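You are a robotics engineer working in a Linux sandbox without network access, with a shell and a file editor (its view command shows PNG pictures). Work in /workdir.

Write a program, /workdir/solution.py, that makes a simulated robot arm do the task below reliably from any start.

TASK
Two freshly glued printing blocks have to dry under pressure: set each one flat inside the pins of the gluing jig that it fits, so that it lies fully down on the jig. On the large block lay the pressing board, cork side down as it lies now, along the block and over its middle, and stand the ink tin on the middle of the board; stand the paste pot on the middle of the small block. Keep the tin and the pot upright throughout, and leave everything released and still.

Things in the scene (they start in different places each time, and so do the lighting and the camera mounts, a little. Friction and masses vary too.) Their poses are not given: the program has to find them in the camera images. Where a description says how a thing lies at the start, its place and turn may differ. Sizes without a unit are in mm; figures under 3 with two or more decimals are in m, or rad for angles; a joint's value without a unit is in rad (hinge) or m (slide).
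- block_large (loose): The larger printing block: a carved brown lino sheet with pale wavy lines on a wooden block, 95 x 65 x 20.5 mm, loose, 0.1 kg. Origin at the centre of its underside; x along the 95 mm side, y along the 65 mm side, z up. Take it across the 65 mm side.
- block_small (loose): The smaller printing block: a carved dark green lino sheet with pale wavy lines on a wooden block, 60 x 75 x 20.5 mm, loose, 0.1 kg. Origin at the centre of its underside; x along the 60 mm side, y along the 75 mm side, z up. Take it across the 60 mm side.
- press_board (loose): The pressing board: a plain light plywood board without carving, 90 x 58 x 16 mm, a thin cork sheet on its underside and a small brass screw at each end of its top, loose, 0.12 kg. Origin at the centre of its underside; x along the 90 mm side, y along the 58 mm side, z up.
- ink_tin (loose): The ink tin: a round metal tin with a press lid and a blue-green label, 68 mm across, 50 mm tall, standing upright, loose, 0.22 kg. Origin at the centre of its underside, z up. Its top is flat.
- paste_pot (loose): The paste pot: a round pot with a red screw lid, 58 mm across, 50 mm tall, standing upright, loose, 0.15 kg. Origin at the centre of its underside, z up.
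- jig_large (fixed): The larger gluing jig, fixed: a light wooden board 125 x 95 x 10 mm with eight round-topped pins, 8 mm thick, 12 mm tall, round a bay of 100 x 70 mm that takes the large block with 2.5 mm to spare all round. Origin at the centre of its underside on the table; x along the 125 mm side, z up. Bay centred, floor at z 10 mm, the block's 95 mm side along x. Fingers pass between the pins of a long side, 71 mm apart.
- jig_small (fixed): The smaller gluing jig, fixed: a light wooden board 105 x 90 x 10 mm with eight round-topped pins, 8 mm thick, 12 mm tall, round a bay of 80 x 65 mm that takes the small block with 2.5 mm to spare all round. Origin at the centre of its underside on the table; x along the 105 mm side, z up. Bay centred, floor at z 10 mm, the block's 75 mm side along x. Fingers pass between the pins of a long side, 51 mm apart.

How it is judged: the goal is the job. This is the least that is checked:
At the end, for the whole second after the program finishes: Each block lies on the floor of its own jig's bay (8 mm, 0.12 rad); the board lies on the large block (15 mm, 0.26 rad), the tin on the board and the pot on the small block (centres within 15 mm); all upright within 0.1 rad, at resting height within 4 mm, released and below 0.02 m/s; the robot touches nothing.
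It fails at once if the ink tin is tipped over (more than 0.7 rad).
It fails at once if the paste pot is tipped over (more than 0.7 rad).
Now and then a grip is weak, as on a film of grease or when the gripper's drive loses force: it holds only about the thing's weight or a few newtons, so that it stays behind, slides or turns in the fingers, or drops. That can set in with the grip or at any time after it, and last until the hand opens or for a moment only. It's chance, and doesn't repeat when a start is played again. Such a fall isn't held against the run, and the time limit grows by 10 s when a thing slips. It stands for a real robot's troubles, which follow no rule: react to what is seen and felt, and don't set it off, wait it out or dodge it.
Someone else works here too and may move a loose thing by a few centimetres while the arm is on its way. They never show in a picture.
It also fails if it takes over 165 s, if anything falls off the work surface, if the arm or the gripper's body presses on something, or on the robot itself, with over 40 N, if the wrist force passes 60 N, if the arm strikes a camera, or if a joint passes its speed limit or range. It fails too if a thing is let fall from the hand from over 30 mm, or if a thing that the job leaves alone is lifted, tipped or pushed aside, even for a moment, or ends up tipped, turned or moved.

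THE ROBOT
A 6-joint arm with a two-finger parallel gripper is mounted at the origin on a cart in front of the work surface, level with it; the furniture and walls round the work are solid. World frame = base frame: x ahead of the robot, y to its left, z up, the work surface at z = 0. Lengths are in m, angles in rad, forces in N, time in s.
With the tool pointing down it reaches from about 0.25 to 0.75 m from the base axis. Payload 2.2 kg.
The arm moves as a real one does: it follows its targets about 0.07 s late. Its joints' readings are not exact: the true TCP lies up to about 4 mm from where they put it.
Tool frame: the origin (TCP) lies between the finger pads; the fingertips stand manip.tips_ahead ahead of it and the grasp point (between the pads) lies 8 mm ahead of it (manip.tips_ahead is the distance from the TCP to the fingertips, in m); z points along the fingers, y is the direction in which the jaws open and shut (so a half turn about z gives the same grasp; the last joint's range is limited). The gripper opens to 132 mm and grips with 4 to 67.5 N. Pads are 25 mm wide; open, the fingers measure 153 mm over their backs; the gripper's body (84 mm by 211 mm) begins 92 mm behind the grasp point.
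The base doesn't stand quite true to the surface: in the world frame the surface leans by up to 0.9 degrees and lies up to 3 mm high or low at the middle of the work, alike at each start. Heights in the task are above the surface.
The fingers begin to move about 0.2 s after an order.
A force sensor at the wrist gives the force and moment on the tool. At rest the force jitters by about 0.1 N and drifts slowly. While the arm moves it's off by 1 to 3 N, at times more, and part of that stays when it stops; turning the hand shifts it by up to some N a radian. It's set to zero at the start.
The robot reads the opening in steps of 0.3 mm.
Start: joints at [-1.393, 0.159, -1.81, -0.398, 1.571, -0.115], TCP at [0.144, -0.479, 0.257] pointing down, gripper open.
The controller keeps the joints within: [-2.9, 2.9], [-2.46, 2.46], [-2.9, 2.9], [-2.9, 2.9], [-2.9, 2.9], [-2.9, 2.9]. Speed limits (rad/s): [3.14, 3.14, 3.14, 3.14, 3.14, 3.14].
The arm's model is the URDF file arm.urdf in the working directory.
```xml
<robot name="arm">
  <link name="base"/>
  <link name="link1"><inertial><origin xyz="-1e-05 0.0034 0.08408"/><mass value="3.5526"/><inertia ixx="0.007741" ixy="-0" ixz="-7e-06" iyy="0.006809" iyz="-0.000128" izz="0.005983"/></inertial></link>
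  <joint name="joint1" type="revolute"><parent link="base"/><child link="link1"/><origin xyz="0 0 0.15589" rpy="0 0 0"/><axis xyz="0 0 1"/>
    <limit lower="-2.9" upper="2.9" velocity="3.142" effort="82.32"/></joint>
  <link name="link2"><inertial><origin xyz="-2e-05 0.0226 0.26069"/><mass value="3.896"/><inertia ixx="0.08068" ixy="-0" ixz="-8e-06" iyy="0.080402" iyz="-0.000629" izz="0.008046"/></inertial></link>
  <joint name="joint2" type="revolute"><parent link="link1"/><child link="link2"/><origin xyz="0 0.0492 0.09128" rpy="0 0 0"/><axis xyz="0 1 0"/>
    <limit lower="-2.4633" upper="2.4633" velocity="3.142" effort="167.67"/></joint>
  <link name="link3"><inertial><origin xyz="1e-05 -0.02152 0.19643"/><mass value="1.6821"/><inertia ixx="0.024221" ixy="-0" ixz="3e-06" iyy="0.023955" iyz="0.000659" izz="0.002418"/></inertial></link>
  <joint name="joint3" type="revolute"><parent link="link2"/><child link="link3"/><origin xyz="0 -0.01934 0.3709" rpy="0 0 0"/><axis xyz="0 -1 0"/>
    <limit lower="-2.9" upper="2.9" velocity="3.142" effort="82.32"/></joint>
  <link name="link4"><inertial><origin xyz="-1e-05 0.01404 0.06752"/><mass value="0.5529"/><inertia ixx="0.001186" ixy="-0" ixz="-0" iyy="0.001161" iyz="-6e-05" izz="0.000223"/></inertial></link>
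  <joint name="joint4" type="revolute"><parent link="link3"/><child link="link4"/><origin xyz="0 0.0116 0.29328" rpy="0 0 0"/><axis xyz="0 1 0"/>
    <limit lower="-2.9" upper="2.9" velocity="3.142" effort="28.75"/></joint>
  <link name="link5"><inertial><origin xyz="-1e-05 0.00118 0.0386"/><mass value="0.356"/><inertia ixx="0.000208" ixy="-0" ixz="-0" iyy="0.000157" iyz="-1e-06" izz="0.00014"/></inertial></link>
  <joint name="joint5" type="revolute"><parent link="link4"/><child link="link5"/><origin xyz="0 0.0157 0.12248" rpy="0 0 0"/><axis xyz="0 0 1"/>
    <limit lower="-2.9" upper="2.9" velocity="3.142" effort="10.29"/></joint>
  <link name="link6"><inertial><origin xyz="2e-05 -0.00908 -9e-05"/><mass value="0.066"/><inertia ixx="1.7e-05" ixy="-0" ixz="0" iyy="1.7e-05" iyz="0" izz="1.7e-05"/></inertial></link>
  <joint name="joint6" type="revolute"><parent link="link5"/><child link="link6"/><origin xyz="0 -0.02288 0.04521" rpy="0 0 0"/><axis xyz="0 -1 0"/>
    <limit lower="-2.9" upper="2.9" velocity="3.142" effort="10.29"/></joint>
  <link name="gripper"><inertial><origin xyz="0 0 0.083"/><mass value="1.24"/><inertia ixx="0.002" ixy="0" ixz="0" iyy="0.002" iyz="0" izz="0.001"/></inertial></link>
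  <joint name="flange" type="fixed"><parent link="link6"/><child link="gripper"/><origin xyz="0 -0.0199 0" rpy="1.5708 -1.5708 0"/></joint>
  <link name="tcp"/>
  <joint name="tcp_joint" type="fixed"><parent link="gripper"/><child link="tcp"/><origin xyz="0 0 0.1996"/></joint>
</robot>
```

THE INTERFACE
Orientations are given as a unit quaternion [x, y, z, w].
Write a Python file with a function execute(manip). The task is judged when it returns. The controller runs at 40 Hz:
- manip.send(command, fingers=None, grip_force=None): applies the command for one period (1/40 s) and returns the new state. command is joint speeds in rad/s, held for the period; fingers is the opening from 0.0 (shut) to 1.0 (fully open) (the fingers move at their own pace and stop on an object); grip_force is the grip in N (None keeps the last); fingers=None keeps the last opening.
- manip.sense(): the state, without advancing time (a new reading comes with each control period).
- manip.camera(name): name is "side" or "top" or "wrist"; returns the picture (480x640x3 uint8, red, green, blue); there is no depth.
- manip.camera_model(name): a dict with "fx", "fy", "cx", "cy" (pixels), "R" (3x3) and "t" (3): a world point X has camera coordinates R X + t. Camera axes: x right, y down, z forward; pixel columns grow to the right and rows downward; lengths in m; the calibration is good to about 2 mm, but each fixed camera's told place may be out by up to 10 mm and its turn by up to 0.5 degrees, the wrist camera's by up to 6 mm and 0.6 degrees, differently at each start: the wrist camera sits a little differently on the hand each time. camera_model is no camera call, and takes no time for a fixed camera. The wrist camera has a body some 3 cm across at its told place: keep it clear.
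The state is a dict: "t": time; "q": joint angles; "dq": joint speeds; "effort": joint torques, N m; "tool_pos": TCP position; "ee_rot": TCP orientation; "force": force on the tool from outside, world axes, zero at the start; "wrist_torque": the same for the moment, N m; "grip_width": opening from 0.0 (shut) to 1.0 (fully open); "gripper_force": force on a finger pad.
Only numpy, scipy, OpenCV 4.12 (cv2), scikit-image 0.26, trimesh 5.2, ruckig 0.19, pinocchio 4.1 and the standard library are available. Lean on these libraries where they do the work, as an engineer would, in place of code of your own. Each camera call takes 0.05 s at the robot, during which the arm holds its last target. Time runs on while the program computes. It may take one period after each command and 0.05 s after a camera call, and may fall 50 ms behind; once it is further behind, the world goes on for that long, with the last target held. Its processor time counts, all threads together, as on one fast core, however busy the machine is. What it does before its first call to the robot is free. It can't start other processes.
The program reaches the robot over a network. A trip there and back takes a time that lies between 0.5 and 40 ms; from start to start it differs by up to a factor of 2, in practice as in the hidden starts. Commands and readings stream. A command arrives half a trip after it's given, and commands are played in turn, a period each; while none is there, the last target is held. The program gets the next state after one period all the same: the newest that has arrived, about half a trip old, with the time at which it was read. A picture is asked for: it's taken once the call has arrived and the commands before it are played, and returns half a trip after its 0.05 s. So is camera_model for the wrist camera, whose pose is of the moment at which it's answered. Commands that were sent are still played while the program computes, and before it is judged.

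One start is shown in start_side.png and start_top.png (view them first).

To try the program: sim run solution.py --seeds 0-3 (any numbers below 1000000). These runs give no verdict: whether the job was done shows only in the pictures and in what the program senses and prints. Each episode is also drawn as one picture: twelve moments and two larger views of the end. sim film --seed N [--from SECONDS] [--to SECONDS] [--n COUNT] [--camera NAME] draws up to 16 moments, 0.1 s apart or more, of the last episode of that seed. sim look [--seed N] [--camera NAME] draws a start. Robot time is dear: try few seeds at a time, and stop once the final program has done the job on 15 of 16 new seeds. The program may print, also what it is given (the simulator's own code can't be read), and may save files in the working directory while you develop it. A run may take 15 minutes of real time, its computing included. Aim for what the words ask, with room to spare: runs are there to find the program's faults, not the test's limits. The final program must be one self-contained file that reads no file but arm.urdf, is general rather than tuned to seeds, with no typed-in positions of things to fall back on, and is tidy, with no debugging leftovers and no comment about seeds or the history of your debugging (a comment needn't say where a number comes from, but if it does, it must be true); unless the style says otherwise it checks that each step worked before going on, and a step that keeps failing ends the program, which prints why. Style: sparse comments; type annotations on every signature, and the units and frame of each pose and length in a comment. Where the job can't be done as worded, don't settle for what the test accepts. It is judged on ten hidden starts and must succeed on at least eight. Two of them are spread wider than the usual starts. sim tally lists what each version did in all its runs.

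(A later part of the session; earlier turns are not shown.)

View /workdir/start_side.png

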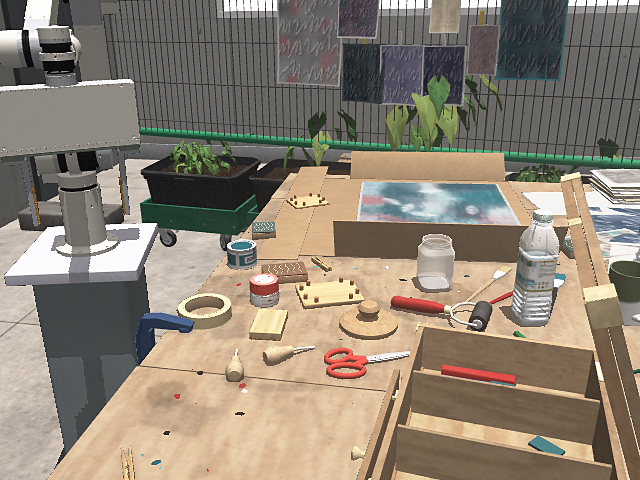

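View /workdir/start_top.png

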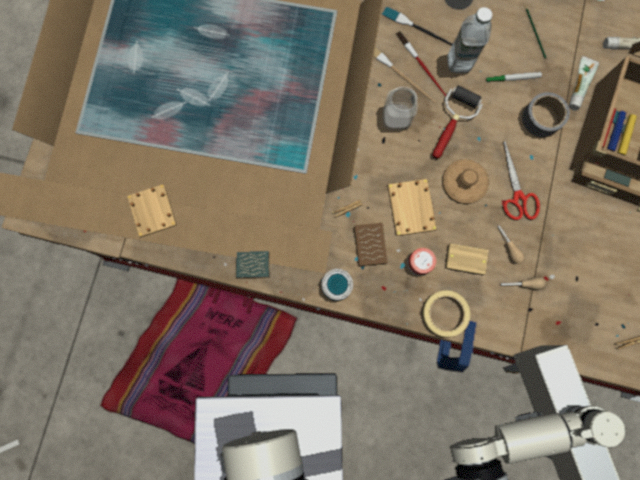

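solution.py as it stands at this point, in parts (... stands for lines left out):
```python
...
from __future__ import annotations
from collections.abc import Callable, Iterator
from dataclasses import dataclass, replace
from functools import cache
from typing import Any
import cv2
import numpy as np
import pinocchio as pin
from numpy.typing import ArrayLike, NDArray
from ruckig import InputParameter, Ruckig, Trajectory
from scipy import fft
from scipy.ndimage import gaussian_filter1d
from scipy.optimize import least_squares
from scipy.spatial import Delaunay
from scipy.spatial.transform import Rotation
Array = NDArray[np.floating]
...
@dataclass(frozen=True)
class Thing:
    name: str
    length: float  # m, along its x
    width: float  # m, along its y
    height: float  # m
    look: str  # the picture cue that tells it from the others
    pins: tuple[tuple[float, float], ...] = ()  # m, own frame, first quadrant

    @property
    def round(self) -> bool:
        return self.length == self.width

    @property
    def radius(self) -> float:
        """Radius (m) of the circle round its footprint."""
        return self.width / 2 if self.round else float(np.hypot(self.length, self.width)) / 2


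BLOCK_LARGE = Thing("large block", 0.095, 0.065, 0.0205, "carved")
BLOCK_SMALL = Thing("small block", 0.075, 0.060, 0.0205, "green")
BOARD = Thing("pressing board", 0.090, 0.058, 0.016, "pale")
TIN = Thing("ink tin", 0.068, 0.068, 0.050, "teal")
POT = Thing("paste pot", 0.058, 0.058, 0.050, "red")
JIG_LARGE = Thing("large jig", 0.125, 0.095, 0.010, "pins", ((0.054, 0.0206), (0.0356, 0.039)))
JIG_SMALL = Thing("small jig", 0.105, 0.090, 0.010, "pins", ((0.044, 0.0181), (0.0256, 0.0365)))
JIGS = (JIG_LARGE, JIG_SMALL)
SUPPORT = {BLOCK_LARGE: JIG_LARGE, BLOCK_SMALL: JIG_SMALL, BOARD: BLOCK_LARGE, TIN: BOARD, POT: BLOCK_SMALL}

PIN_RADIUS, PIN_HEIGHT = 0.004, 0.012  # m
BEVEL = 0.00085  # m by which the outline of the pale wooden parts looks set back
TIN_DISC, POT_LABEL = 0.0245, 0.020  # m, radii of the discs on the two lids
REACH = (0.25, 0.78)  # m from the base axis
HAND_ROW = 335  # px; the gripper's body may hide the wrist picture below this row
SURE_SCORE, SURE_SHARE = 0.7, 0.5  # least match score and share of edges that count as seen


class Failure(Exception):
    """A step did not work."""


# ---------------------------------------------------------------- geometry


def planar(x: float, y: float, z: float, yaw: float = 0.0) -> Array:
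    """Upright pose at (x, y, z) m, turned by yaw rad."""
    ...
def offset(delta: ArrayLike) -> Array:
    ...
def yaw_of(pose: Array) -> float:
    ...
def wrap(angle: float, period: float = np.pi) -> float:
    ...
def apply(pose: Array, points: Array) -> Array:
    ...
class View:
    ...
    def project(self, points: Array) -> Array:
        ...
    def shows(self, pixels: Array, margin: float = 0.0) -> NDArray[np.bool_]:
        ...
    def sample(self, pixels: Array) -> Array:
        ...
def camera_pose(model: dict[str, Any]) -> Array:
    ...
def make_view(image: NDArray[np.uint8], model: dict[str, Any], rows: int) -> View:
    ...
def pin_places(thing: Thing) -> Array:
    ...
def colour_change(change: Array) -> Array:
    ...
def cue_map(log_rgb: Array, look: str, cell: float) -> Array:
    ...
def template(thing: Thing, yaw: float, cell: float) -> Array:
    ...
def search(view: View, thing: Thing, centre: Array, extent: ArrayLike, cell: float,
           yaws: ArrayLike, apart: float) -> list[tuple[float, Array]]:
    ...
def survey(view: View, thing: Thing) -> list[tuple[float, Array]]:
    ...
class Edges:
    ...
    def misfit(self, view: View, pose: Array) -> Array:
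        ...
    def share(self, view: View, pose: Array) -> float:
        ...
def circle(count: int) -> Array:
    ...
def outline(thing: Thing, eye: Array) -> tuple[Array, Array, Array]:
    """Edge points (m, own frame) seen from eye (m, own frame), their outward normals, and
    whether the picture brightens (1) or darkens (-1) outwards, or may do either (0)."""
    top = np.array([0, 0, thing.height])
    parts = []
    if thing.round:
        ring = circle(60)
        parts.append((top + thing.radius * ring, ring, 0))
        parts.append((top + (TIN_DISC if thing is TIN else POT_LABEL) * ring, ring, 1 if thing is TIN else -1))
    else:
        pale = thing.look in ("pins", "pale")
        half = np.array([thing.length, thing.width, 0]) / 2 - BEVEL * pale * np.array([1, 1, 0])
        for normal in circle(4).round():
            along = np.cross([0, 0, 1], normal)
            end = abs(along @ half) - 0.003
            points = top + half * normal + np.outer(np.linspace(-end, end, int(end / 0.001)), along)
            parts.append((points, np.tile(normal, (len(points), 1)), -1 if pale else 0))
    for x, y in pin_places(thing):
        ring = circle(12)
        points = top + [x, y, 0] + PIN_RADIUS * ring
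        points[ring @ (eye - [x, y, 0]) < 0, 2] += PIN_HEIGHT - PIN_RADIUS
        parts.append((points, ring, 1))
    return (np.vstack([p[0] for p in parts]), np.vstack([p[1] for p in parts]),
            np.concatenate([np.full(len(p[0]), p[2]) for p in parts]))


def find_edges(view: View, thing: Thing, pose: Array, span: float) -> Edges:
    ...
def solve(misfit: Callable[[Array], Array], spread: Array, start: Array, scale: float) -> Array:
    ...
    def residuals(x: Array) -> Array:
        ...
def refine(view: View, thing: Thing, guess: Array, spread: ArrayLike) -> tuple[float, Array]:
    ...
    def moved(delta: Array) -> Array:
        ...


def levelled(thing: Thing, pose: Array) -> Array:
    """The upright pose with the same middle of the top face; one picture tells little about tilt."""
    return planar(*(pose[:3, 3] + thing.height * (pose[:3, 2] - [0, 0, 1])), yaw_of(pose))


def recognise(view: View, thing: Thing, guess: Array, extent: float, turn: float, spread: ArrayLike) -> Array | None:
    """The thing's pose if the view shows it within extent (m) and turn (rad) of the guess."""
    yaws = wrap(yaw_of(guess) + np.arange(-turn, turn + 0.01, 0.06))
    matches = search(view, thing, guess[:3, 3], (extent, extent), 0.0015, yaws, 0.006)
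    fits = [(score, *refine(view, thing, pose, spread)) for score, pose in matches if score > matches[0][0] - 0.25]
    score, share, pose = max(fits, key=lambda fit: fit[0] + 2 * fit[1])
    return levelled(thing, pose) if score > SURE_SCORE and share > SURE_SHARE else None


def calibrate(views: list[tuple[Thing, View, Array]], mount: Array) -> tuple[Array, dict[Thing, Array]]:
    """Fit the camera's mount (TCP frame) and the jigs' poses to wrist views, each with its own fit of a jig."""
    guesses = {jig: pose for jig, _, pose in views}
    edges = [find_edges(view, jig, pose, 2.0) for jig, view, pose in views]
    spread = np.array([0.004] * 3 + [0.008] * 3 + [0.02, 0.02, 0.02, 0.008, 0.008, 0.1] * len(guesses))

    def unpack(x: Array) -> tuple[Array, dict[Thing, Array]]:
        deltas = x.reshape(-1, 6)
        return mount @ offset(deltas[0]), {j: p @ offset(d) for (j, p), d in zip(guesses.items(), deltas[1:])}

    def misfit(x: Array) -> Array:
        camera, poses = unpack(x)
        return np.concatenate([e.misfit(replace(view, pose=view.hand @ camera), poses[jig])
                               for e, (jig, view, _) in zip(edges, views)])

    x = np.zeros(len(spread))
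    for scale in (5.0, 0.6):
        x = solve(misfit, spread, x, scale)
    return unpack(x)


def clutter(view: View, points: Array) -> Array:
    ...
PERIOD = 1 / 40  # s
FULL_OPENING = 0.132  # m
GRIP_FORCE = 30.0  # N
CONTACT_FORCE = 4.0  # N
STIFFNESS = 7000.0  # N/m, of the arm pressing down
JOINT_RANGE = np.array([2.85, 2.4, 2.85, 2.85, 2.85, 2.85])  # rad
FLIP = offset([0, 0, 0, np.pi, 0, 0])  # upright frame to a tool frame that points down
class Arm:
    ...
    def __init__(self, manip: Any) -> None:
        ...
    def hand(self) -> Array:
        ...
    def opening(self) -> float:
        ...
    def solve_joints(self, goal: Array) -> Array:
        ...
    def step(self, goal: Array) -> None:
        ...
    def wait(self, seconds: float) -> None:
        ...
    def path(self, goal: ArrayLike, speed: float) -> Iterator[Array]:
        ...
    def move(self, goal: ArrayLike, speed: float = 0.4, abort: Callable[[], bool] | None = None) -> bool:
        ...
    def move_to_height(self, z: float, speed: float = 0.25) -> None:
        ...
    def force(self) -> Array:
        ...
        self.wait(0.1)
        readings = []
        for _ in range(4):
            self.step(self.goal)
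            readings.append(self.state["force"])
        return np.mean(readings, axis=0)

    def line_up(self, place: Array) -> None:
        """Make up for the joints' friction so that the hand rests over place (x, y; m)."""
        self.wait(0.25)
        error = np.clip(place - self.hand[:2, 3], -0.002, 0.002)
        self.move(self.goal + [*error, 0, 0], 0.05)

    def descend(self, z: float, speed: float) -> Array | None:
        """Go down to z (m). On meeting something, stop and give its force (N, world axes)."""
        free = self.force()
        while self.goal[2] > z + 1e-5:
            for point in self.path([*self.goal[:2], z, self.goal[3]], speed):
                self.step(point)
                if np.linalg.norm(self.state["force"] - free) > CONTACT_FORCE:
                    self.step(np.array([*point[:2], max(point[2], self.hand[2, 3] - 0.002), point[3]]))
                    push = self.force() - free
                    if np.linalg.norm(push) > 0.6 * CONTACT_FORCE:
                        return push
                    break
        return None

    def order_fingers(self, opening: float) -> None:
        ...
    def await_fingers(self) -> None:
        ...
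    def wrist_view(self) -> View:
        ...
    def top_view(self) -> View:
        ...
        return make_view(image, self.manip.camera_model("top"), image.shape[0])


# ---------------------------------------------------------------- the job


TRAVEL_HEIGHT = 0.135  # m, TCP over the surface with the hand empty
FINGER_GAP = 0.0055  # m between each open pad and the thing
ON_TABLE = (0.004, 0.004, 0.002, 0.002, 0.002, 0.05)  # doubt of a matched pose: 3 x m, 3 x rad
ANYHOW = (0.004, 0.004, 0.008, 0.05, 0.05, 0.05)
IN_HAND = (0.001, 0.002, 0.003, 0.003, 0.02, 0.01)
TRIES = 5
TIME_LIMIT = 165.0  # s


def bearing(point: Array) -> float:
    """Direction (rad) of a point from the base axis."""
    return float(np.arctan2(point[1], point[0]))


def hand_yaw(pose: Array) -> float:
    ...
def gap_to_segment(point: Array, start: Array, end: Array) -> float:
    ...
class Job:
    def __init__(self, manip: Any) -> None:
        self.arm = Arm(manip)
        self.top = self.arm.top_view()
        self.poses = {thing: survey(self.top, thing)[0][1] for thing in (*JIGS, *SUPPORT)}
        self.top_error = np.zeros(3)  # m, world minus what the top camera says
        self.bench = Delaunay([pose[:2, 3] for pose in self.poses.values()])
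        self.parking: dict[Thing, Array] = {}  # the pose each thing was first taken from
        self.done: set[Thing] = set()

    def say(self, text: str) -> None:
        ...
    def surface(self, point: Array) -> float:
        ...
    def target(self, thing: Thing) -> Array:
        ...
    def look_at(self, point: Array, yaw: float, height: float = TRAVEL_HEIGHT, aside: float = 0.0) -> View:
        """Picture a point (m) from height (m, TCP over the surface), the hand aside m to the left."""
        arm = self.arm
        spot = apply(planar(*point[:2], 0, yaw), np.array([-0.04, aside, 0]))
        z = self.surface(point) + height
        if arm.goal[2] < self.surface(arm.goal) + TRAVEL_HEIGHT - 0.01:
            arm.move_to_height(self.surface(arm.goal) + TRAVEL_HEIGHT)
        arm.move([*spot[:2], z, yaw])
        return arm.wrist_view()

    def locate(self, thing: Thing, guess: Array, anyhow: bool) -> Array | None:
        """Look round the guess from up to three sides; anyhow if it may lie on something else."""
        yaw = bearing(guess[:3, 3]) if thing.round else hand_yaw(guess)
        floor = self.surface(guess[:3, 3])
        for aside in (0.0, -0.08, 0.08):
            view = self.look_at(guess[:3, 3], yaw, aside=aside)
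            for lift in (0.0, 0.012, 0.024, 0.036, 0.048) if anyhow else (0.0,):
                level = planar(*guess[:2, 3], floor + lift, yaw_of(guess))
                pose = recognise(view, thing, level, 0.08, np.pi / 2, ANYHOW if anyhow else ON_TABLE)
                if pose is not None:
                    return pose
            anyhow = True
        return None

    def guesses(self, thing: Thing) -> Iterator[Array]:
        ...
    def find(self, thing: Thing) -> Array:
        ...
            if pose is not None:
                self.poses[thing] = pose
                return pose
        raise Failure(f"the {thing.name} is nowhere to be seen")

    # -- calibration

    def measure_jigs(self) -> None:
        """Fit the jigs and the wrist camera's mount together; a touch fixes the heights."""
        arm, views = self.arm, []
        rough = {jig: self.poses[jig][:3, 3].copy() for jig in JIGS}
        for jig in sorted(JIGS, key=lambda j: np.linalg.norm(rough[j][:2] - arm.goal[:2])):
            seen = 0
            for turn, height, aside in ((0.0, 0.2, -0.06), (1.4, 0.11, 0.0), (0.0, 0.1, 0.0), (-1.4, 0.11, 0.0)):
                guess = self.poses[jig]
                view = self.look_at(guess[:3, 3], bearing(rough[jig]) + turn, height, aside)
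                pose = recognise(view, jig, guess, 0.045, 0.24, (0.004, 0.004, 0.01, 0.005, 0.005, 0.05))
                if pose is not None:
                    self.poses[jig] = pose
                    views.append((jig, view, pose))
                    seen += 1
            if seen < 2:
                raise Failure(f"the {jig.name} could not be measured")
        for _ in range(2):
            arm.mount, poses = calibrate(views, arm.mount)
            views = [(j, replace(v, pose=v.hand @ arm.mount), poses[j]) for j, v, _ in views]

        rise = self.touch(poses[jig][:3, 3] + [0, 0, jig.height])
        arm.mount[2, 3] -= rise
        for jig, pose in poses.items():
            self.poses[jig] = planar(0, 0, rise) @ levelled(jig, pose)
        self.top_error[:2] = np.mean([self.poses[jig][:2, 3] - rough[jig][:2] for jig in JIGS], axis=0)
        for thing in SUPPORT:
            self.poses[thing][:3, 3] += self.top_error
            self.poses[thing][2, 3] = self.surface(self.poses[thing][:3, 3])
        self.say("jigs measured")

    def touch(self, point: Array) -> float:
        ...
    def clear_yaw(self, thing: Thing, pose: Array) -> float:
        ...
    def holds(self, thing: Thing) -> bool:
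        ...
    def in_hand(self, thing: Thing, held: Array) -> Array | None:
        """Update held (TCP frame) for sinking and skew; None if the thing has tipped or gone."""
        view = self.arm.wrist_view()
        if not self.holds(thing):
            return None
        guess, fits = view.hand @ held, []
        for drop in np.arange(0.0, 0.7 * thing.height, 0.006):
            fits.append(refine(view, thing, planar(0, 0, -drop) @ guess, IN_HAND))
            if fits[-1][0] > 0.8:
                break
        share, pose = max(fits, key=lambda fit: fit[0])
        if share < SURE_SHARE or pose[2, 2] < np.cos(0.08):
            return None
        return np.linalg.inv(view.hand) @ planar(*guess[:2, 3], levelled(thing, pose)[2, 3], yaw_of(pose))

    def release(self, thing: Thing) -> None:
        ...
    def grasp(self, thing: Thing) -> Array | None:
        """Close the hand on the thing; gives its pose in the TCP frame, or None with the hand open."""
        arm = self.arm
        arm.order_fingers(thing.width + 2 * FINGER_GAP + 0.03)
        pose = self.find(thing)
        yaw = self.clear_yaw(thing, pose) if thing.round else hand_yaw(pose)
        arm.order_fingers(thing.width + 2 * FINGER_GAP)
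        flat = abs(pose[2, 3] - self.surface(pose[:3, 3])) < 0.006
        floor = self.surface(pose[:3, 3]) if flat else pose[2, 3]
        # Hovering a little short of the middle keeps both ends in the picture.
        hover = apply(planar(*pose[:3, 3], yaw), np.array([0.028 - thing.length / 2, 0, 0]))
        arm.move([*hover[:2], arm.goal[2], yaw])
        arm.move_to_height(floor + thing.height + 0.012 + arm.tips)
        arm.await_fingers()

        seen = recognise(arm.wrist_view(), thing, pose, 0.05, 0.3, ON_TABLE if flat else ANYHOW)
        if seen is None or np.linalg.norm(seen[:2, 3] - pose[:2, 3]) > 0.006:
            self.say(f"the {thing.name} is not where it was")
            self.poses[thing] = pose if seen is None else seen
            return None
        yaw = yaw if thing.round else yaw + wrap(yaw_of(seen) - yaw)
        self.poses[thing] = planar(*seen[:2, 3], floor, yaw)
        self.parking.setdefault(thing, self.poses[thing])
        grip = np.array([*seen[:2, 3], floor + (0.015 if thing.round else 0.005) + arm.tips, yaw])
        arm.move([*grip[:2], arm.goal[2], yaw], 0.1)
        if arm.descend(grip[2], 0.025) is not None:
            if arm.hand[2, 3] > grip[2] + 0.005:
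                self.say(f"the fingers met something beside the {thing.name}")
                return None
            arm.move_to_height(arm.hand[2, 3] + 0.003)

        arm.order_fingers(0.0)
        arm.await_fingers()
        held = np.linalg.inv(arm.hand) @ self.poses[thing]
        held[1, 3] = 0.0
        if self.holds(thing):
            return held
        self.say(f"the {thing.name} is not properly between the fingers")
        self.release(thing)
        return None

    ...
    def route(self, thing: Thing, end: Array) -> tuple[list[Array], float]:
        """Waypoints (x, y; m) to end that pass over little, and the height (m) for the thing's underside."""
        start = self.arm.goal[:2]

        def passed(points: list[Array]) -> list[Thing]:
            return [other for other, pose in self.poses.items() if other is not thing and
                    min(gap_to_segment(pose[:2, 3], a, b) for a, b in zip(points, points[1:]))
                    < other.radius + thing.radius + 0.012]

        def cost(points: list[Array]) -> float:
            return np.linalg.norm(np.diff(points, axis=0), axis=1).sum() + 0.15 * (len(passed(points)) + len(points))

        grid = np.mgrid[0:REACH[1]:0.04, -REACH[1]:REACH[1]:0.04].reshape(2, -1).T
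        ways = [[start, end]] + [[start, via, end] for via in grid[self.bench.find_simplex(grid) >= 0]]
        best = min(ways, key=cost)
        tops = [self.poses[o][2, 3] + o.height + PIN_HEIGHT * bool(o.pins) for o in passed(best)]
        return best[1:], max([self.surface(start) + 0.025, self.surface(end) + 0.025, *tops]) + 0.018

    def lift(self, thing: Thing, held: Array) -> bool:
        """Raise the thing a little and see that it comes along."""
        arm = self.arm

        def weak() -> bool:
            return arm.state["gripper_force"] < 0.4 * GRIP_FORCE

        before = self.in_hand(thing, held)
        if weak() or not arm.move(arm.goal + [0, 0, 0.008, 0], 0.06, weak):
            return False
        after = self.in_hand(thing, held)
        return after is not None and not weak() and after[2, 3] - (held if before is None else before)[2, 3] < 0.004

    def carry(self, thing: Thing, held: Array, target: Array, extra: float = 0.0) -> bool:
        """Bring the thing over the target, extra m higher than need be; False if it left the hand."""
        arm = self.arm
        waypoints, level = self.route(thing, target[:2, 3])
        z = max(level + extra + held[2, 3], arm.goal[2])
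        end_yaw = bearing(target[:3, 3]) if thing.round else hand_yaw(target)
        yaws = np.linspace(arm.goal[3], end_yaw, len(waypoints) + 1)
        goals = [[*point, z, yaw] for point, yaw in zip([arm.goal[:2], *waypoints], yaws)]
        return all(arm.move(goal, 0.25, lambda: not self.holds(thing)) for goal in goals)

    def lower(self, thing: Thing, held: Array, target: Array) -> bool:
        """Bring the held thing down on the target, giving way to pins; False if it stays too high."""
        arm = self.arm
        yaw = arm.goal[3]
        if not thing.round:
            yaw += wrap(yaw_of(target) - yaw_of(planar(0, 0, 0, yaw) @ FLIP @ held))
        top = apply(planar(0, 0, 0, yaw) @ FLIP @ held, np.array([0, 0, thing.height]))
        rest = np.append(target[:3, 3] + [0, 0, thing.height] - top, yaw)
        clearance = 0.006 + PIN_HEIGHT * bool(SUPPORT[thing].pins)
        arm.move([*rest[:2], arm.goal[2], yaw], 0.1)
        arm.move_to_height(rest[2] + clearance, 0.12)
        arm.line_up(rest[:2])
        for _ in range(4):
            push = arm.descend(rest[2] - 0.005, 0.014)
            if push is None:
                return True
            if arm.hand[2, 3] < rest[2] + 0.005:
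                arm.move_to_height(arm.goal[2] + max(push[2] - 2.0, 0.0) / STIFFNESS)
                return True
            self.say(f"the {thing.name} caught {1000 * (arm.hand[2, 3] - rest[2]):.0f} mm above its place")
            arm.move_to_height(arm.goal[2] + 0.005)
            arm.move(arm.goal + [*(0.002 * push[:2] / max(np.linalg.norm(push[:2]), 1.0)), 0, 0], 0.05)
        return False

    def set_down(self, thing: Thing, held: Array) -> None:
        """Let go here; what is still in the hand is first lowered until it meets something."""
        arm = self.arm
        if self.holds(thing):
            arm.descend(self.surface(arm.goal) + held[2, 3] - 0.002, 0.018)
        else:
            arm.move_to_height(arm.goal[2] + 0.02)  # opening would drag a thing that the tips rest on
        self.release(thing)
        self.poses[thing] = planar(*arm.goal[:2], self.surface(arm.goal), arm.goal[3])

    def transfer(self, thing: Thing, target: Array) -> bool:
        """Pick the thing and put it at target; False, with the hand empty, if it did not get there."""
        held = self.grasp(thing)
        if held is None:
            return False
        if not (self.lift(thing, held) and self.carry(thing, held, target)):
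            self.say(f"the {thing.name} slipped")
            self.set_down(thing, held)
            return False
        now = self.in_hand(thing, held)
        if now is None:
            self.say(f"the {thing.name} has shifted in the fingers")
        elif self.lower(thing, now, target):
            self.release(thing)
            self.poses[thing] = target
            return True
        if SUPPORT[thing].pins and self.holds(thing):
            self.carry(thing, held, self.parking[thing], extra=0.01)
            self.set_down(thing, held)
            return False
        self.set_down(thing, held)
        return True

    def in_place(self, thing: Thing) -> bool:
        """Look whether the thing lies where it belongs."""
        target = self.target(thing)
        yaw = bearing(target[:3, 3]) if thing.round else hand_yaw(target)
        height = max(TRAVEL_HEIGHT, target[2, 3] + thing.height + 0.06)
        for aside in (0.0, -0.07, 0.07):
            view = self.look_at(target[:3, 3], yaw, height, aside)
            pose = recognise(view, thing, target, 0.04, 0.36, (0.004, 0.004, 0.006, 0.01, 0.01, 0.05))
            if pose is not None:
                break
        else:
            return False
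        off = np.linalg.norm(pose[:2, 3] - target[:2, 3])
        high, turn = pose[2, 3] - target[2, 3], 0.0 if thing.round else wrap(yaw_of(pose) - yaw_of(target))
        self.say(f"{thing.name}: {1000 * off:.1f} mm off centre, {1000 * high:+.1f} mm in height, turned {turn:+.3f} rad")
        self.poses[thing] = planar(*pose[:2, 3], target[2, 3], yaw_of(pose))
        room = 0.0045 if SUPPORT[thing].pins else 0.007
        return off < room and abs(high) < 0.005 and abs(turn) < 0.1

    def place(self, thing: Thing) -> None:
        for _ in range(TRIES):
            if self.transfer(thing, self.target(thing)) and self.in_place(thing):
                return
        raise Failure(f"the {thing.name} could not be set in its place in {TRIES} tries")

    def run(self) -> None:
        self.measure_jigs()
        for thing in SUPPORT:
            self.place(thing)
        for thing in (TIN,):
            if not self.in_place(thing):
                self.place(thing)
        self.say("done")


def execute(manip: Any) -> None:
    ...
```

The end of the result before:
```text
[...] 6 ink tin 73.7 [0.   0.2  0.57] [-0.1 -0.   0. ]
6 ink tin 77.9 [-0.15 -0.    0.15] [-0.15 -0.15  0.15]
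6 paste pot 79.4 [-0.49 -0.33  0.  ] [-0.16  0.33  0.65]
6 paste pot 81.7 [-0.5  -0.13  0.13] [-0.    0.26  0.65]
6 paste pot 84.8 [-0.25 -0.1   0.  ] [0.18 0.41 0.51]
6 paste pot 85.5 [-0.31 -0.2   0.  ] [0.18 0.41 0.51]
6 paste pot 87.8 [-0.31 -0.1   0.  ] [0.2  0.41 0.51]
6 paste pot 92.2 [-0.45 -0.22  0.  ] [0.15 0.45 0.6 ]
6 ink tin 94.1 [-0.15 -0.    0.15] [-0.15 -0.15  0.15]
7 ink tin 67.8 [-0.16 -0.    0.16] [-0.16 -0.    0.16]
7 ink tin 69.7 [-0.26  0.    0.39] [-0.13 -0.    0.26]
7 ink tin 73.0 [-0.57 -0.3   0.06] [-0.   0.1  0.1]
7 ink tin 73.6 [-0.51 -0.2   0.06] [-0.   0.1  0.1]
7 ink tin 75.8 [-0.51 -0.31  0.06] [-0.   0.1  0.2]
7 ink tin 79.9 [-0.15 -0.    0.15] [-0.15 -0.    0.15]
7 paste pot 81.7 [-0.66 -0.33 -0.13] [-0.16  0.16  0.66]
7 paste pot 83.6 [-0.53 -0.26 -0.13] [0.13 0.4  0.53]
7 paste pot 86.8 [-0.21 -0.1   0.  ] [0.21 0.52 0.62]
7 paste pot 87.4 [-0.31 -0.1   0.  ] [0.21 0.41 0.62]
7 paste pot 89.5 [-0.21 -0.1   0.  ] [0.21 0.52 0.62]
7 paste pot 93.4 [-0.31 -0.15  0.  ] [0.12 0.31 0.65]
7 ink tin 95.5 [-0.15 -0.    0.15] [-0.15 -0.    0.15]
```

```bash
cd /workdir; python - <<'E'
exec(open('ed.py').read())
rep('''    pins: tuple''','''    inset: float  # m by which the outline of its top looks set back
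    sure: float  # least match score that counts as seeing it
    pins: tuple''')
between('BLOCK_LARGE = Thing','JIGS = ','''BLOCK_LARGE = Thing("large block", 0.095, 0.065, 0.0205, "carved", 0.0003, 0.8)
BLOCK_SMALL = Thing("small block", 0.075, 0.060, 0.0205, "green", 0.0003, 1.0)
BOARD = Thing("pressing board", 0.090, 0.058, 0.016, "pale", 0.0003, 0.85)
TIN = Thing("ink tin", 0.068, 0.068, 0.050, "teal", 0.0, 1.1)
POT = Thing("paste pot", 0.058, 0.058, 0.050, "red", 0.0006, 1.0)
JIG_LARGE = Thing("large jig", 0.125, 0.095, 0.010, "pins", 0.00085, 1.0, ((0.054, 0.0206), (0.0356, 0.039)))
JIG_SMALL = Thing("small jig", 0.105, 0.090, 0.010, "pins", 0.00085, 1.0, ((0.044, 0.0181), (0.0256, 0.0365)))
''')
between("BEVEL = ","TIN_DISC, POT","")
rep("0.0245, 0.020 ","0.0245, 0.0201 ")
between("SURE_SCORE, SURE_SHARE =","\n\nclass Failure","")
rep("top + thing.radius * ring","top + (thing.radius - thing.inset) * ring")
rep("- BEVEL * pale * np.array([1, 1, 0])","- [thing.inset, thing.inset, 0]")
between("def recognise(","def calibrate(",'''def recognise(view: View, thing: Thing, guesses: list[Array], extent: float, turn: float,
              spread: ArrayLike, strictness: float = 1.0) -> Array | None:
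    """The thing's pose if the view shows it within extent (m) and turn (rad) of one of the guesses."""
    matches = []
    for guess in guesses:
        yaws = wrap(yaw_of(guess) + np.arange(-turn, turn + 0.01, 0.06))
        matches += search(view, thing, guess[:3, 3], (extent, extent), 0.0015, yaws, 0.006)
    matches.sort(key=lambda match: -match[0])
    fits = [(score, *refine(view, thing, pose, spread)) for score, pose in matches[:3] if score > matches[0][0] - 0.25]
    score, share, pose = max(fits, key=lambda fit: fit[0] + 2 * fit[1])
    return levelled(thing, pose) if min(score / thing.sure, share / 0.62) > strictness else None


''')
between("    def line_up(","    def descend(","")
rep('''        self.poses = {thing: survey(self.top, thing)[0][1] for thing in (*JIGS, *SUPPORT)}
''','''        self.poses = {thing: survey(self.top, thing)[0][1] for thing in (*JIGS, *SUPPORT)}
''')
rep("        self.done: set[Thing] = set()\n","")
rep("TRIES = 5\nTIME_LIMIT = 165.0  # s\n","TRIES = 6\n")
rep("FINGER_GAP =","CARRY_GAP = 0.018  # m between a carried thing and what it passes over\nFINGER_GAP =")
rep('''        if arm.goal[2] < self.surface(arm.goal) + TRAVEL_HEIGHT - 0.01:
            arm.move_to_height(self.surface(arm.goal) + TRAVEL_HEIGHT)
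''','''        safe = self.surface(arm.goal) + min(height, TRAVEL_HEIGHT)
        if arm.goal[2] < safe - 0.012:
            arm.move_to_height(safe)
''')
between("            for lift in (0.0, 0.012","            anyhow = True",'''            lifts = (0.0, 0.012, 0.024, 0.036, 0.048) if anyhow else (0.0,)
            levels = [planar(*guess[:2, 3], floor + lift, yaw_of(guess)) for lift in lifts]
            pose = recognise(view, thing, levels, 0.08, np.pi / 2, ANYHOW if anyhow else ON_TABLE)
            if pose is not None:
                return pose
''')
between("    def measure_jigs(","        for _ in range(2):\n            arm.mount",'''    def circle_jig(self, jig: Thing) -> tuple[Array, list[tuple[Thing, View, Array]]]:
        """Picture a jig with the hand turned several ways; gives the top camera's place for it (m) and the fits."""
        for _, rough in survey(self.top, jig):
            guess, fits = rough, []
            for count, (turn, height, aside) in enumerate(JIG_VIEWS):
                view = self.look_at(guess[:3, 3], bearing(rough[:3, 3]) + turn, height, aside)
                pose = recognise(view, jig, [guess], 0.045, 0.24, UNCALIBRATED)
                if pose is not None:
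                    guess = self.poses[jig] = pose
                    fits.append((jig, view, pose))
                elif count > 0 and not fits:
                    break
            if len(fits) >= 2:
                return rough[:3, 3], fits
        raise Failure(f"the {jig.name} could not be measured")

    def measure_jigs(self) -> None:
        """Fit the jigs and the wrist camera's mount together; a touch fixes the heights."""
        arm, views, rough = self.arm, [], {}
        near, far = sorted(JIGS, key=lambda jig: np.linalg.norm(self.poses[jig][:2, 3] - arm.goal[:2]))
        for jig in (near, far):
            rough[jig], fits = self.circle_jig(jig)
            views += fits
''')
rep("self.touch(poses[jig][:3, 3] + [0, 0, jig.height])","self.touch(poses[far][:3, 3] + [0, 0, far.height])")
rep("IN_HAND = ","UNCALIBRATED = (0.004, 0.004, 0.01, 0.005, 0.005, 0.05)\nSTACKED = (0.004, 0.004, 0.006, 0.01, 0.01, 0.05)\nIN_HAND = ")
rep("TRIES = 6\n","JIG_VIEWS = ((0.0, 0.2, -0.06), (1.4, 0.11, 0.0), (0.0, 0.1, 0.0), (-1.4, 0.11, 0.0))  # turn rad, height m, aside m\nTRIES = 6\n")
rep("share < SURE_SHARE or","share < 0.5 or")
rep("floor = self.surface(pose[:3, 3]) if flat else pose[2, 3]","floor = (self.surface(pose[:3, 3]) + pose[2, 3]) / 2 if flat else pose[2, 3]")
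rep("thing, pose, 0.05, 0.3, ON_TABLE if flat else ANYHOW)","thing, [pose], 0.05, 0.3, ON_TABLE if flat else ANYHOW, 0.8)")
rep("thing, target, 0.04, 0.36, (0.004, 0.004, 0.006, 0.01, 0.01, 0.05))","thing, [target], 0.04, 0.36, STACKED)")
rep("*tops]) + 0.018","*tops]) + CARRY_GAP")
between("    def lift(","    def in_place(",'''    def lift(self, thing: Thing, held: Array) -> bool:
        """Raise the thing a little and see that it comes along."""
        arm = self.arm

        def weak() -> bool:
            return arm.state["gripper_force"] < 0.4 * GRIP_FORCE

        before = self.in_hand(thing, held)
        if weak() or not arm.move(arm.goal + [0, 0, 0.008, 0], 0.06, weak):
            return False
        after = self.in_hand(thing, held)
        slid = before is not None and (after is None or after[2, 3] - before[2, 3] > 0.004)
        return self.holds(thing) and not weak() and not slid

    def carry(self, thing: Thing, held: Array, target: Array, extra: float = 0.0) -> bool:
        """Bring the thing over the target, extra m higher than need be; False if it left the hand."""
        arm = self.arm

        def go(goal: ArrayLike) -> bool:
            return arm.move(goal, 0.25, lambda: not self.holds(thing))

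        waypoints, level = self.route(thing, target[:2, 3])
        z = max(level + extra + held[2, 3], arm.goal[2])
        end_yaw = bearing(target[:3, 3]) if thing.round else hand_yaw(target)
        yaws = np.linspace(arm.goal[3], end_yaw, len(waypoints) + 1)
        *goals, end = [np.array([*point, z, yaw]) for point, yaw in zip([arm.goal[:2], *waypoints], yaws)]
        if not all(go(goal) for goal in goals):
            return False
        left = np.linalg.norm(end[:2] - arm.goal[:2])
        if thing.round and left > 0.16:
            # A tall thing can slide down by more than the gap, so look before it reaches the stack.
            if not go(end + (arm.goal - end) * 0.1 / left):
                return False
            now = self.in_hand(thing, held)
            sunk = 0.02 if now is None else now[2, 3] - held[2, 3]
            if sunk > 0.005:
                end[2] += sunk
                go(arm.goal + [0, 0, sunk, 0])
        return self.holds(thing) and go(end)

    def lower(self, thing: Thing, held: Array, target: Array) -> bool:
        """Bring the held thing down on the target, giving way to pins; False if it stays too high."""
        arm = self.arm
        pins = PIN_HEIGHT if SUPPORT[thing].pins else 0.0
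        now = self.in_hand(thing, held)
        if now is None:
            self.say(f"the {thing.name} may have shifted in the fingers")
        else:
            held = now
        yaw = arm.goal[3]
        if not thing.round:
            yaw += wrap(yaw_of(target) - yaw_of(planar(0, 0, 0, yaw) @ FLIP @ held))
        rest = target[:3, 3] - (planar(0, 0, 0, yaw) @ FLIP @ held)[:3, 3]
        z = arm.goal[2] if now is None else min(arm.goal[2], rest[2] + pins + CARRY_GAP)
        arm.move([*rest[:2], z, yaw], 0.12)
        for _ in range(4):
            push = arm.descend(rest[2] - 0.005, 0.018)
            high = arm.hand[2, 3] - rest[2]
            if push is None:
                return self.holds(thing)
            if high < 0.005:
                arm.move_to_height(arm.goal[2] + max(push[2] - 2.0, 0.0) / STIFFNESS)
                return True
            self.say(f"the {thing.name} caught {1000 * high:.0f} mm above its place")
            if high > pins + 0.004 or np.linalg.norm(push[:2]) < 1.0:
                break
            arm.move_to_height(arm.goal[2] + 0.006)
            arm.move(arm.goal + [*(0.002 * push[:2] / np.linalg.norm(push[:2])), 0, 0], 0.05)
        arm.move_to_height(arm.goal[2] + 0.004)
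        return False

    def set_down(self, thing: Thing, held: Array) -> None:
        """Let go here; what is still in the hand is first lowered until it meets something."""
        arm = self.arm
        arm.wait(0.3)
        if arm.opening > 0.01:
            arm.descend(self.surface(arm.goal) + held[2, 3] - 0.003, 0.018)
        if arm.opening <= 0.01:
            arm.move_to_height(arm.goal[2] + 0.02)  # opening would drag a thing that the tips rest on
        self.release(thing)
        self.poses[thing] = planar(*arm.goal[:2], self.surface(arm.goal), arm.goal[3])

    def transfer(self, thing: Thing, target: Array) -> bool:
        """Pick the thing and let go of it at target; False, with the hand empty, if it did not get there."""
        held = self.grasp(thing)
        if held is None:
            return False
        if not (self.lift(thing, held) and self.carry(thing, held, target)):
            self.say(f"the {thing.name} slipped")
            self.set_down(thing, held)
            return False
        if self.lower(thing, held, target):
            self.release(thing)
            self.poses[thing] = target
            return True
        # A block that will not go in is laid flat where it came from, to be gripped afresh.
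        stuck = bool(SUPPORT[thing].pins) and self.holds(thing)
        if stuck:
            self.carry(thing, held, self.parking[thing], extra=0.01)
        self.set_down(thing, held)
        return not stuck

''')
rep('''        for thing in (TIN,):
            if not self.in_place(thing):
                self.place(thing)
''','''        if not self.in_place(TIN):
            self.place(TIN)
''')
save()
E
sim run dev.py --seeds 2-5
```

```text
seed 2: ran (103.87 s, 2.23 s of it while the program computed)
  peaks (forces smoothed over 0.04 s; joint_speed as a share of its limit): {'wrist_N': 23.27, 'joint_speed': 0.56}; upsets: ['block_large was moved 19 mm at 12.3 s']
  printed:
      18.7 s  jigs measured
      34.1 s  large block: 1.6 mm off centre, -0.9 mm in height, turned +0.001 rad
      49.3 s  small block: 2.3 mm off centre, -0.8 mm in height, turned -0.000 rad
      62.4 s  pressing board: 1.8 mm off centre, -1.4 mm in height, turned +0.001 rad
      69.7 s  the ink tin slipped
      85.1 s  ink tin: 1.9 mm off centre, -2.1 mm in height, turned +0.000 rad
     100.4 s  paste pot: 2.5 mm off centre, -0.1 mm in height, turned +0.000 rad
     102.5 s  ink tin: 2.0 mm off centre, -2.0 mm in height, turned +0.000 rad
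     102.5 s  done
    d/r11.pkl
seed 3: ran (51.63 s, 2.91 s of it while the program computed)
  peaks (forces smoothed over 0.04 s; joint_speed as a share of its limit): {'wrist_N': 24.11, 'joint_speed': 0.56}; upsets: ['block_large was moved 25 mm at 5.1 s']
  printed:
      18.7 s  jigs measured
      24.5 s  the fingers met something beside the large block
      29.7 s  the fingers met something beside the large block
      34.8 s  the fingers met something beside the large block
      39.9 s  the fingers met something beside the large block
      45.1 s  the fingers met something beside the large block
      50.3 s  the fingers met something beside the large block
    Traceback (most recent call last):
      File "/workdir/dev.py", line 925, in execute
        j=Job(manip);j.run()
                     ~~~~~^^
      File "/workdir/dev.py", line 893, in run
        self.place(thing)
        ~~~~~~~~~~^^^^^^^
      File "/workdir/dev.py", line 888, in place
        raise Failure(f"the {thing.name} could not be set in its place in {TRIES} tries")
    program.Failure: the large block could not be set in its place in 6 tries
    d/r8.pkl
seed 4: ran (90.69 s, 1.93 s of it while the program computed)
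  peaks (forces smoothed over 0.04 s; joint_speed as a share of its limit): {'wrist_N': 26.31, 'joint_speed': 0.56}
  printed:
      18.2 s  jigs measured
      32.8 s  large block: 2.7 mm off centre, -0.7 mm in height, turned -0.002 rad
      47.6 s  small block: 1.8 mm off centre, +0.0 mm in height, turned -0.001 rad
      60.4 s  pressing board: 2.8 mm off centre, -2.3 mm in height, turned -0.004 rad
      73.3 s  ink tin: 1.3 mm off centre, -1.4 mm in height, turned +0.000 rad
      87.4 s  paste pot: 2.4 mm off centre, -0.5 mm in height, turned +0.000 rad
      89.3 s  ink tin: 1.8 mm off centre, -1.3 mm in height, turned +0.000 rad
      89.3 s  done
    d/r9.pkl
seed 5: ran (94.37 s, 1.97 s of it while the program computed)
  peaks (forces smoothed over 0.04 s; joint_speed as a share of its limit): {'wrist_N': 25.61, 'joint_speed': 0.69}
  printed:
      18.3 s  jigs measured
      32.3 s  large block: 1.7 mm off centre, +1.1 mm in height, turned -0.000 rad
      46.6 s  small block: 2.5 mm off centre, -0.4 mm in height, turned -0.002 rad
      61.7 s  pressing board: 2.6 mm off centre, -2.7 mm in height, turned -0.011 rad
      76.6 s  ink tin: 1.8 mm off centre, +0.0 mm in height, turned +0.000 rad
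      90.8 s  paste pot: 2.9 mm off centre, -0.4 mm in height, turned +0.000 rad
      93.0 s  ink tin: 2.1 mm off centre, +0.0 mm in height, turned +0.000 rad
      93.0 s  done
    d/r10.pkl
seed 2 drawn, picture: /workdir/pics/film_12_2.png
seed 3 drawn, picture: /workdir/pics/film_12_3.png
seed 4 drawn, picture: /workdir/pics/film_12_4.png
seed 5 drawn, picture: /workdir/pics/film_12_5.png
4 run
```

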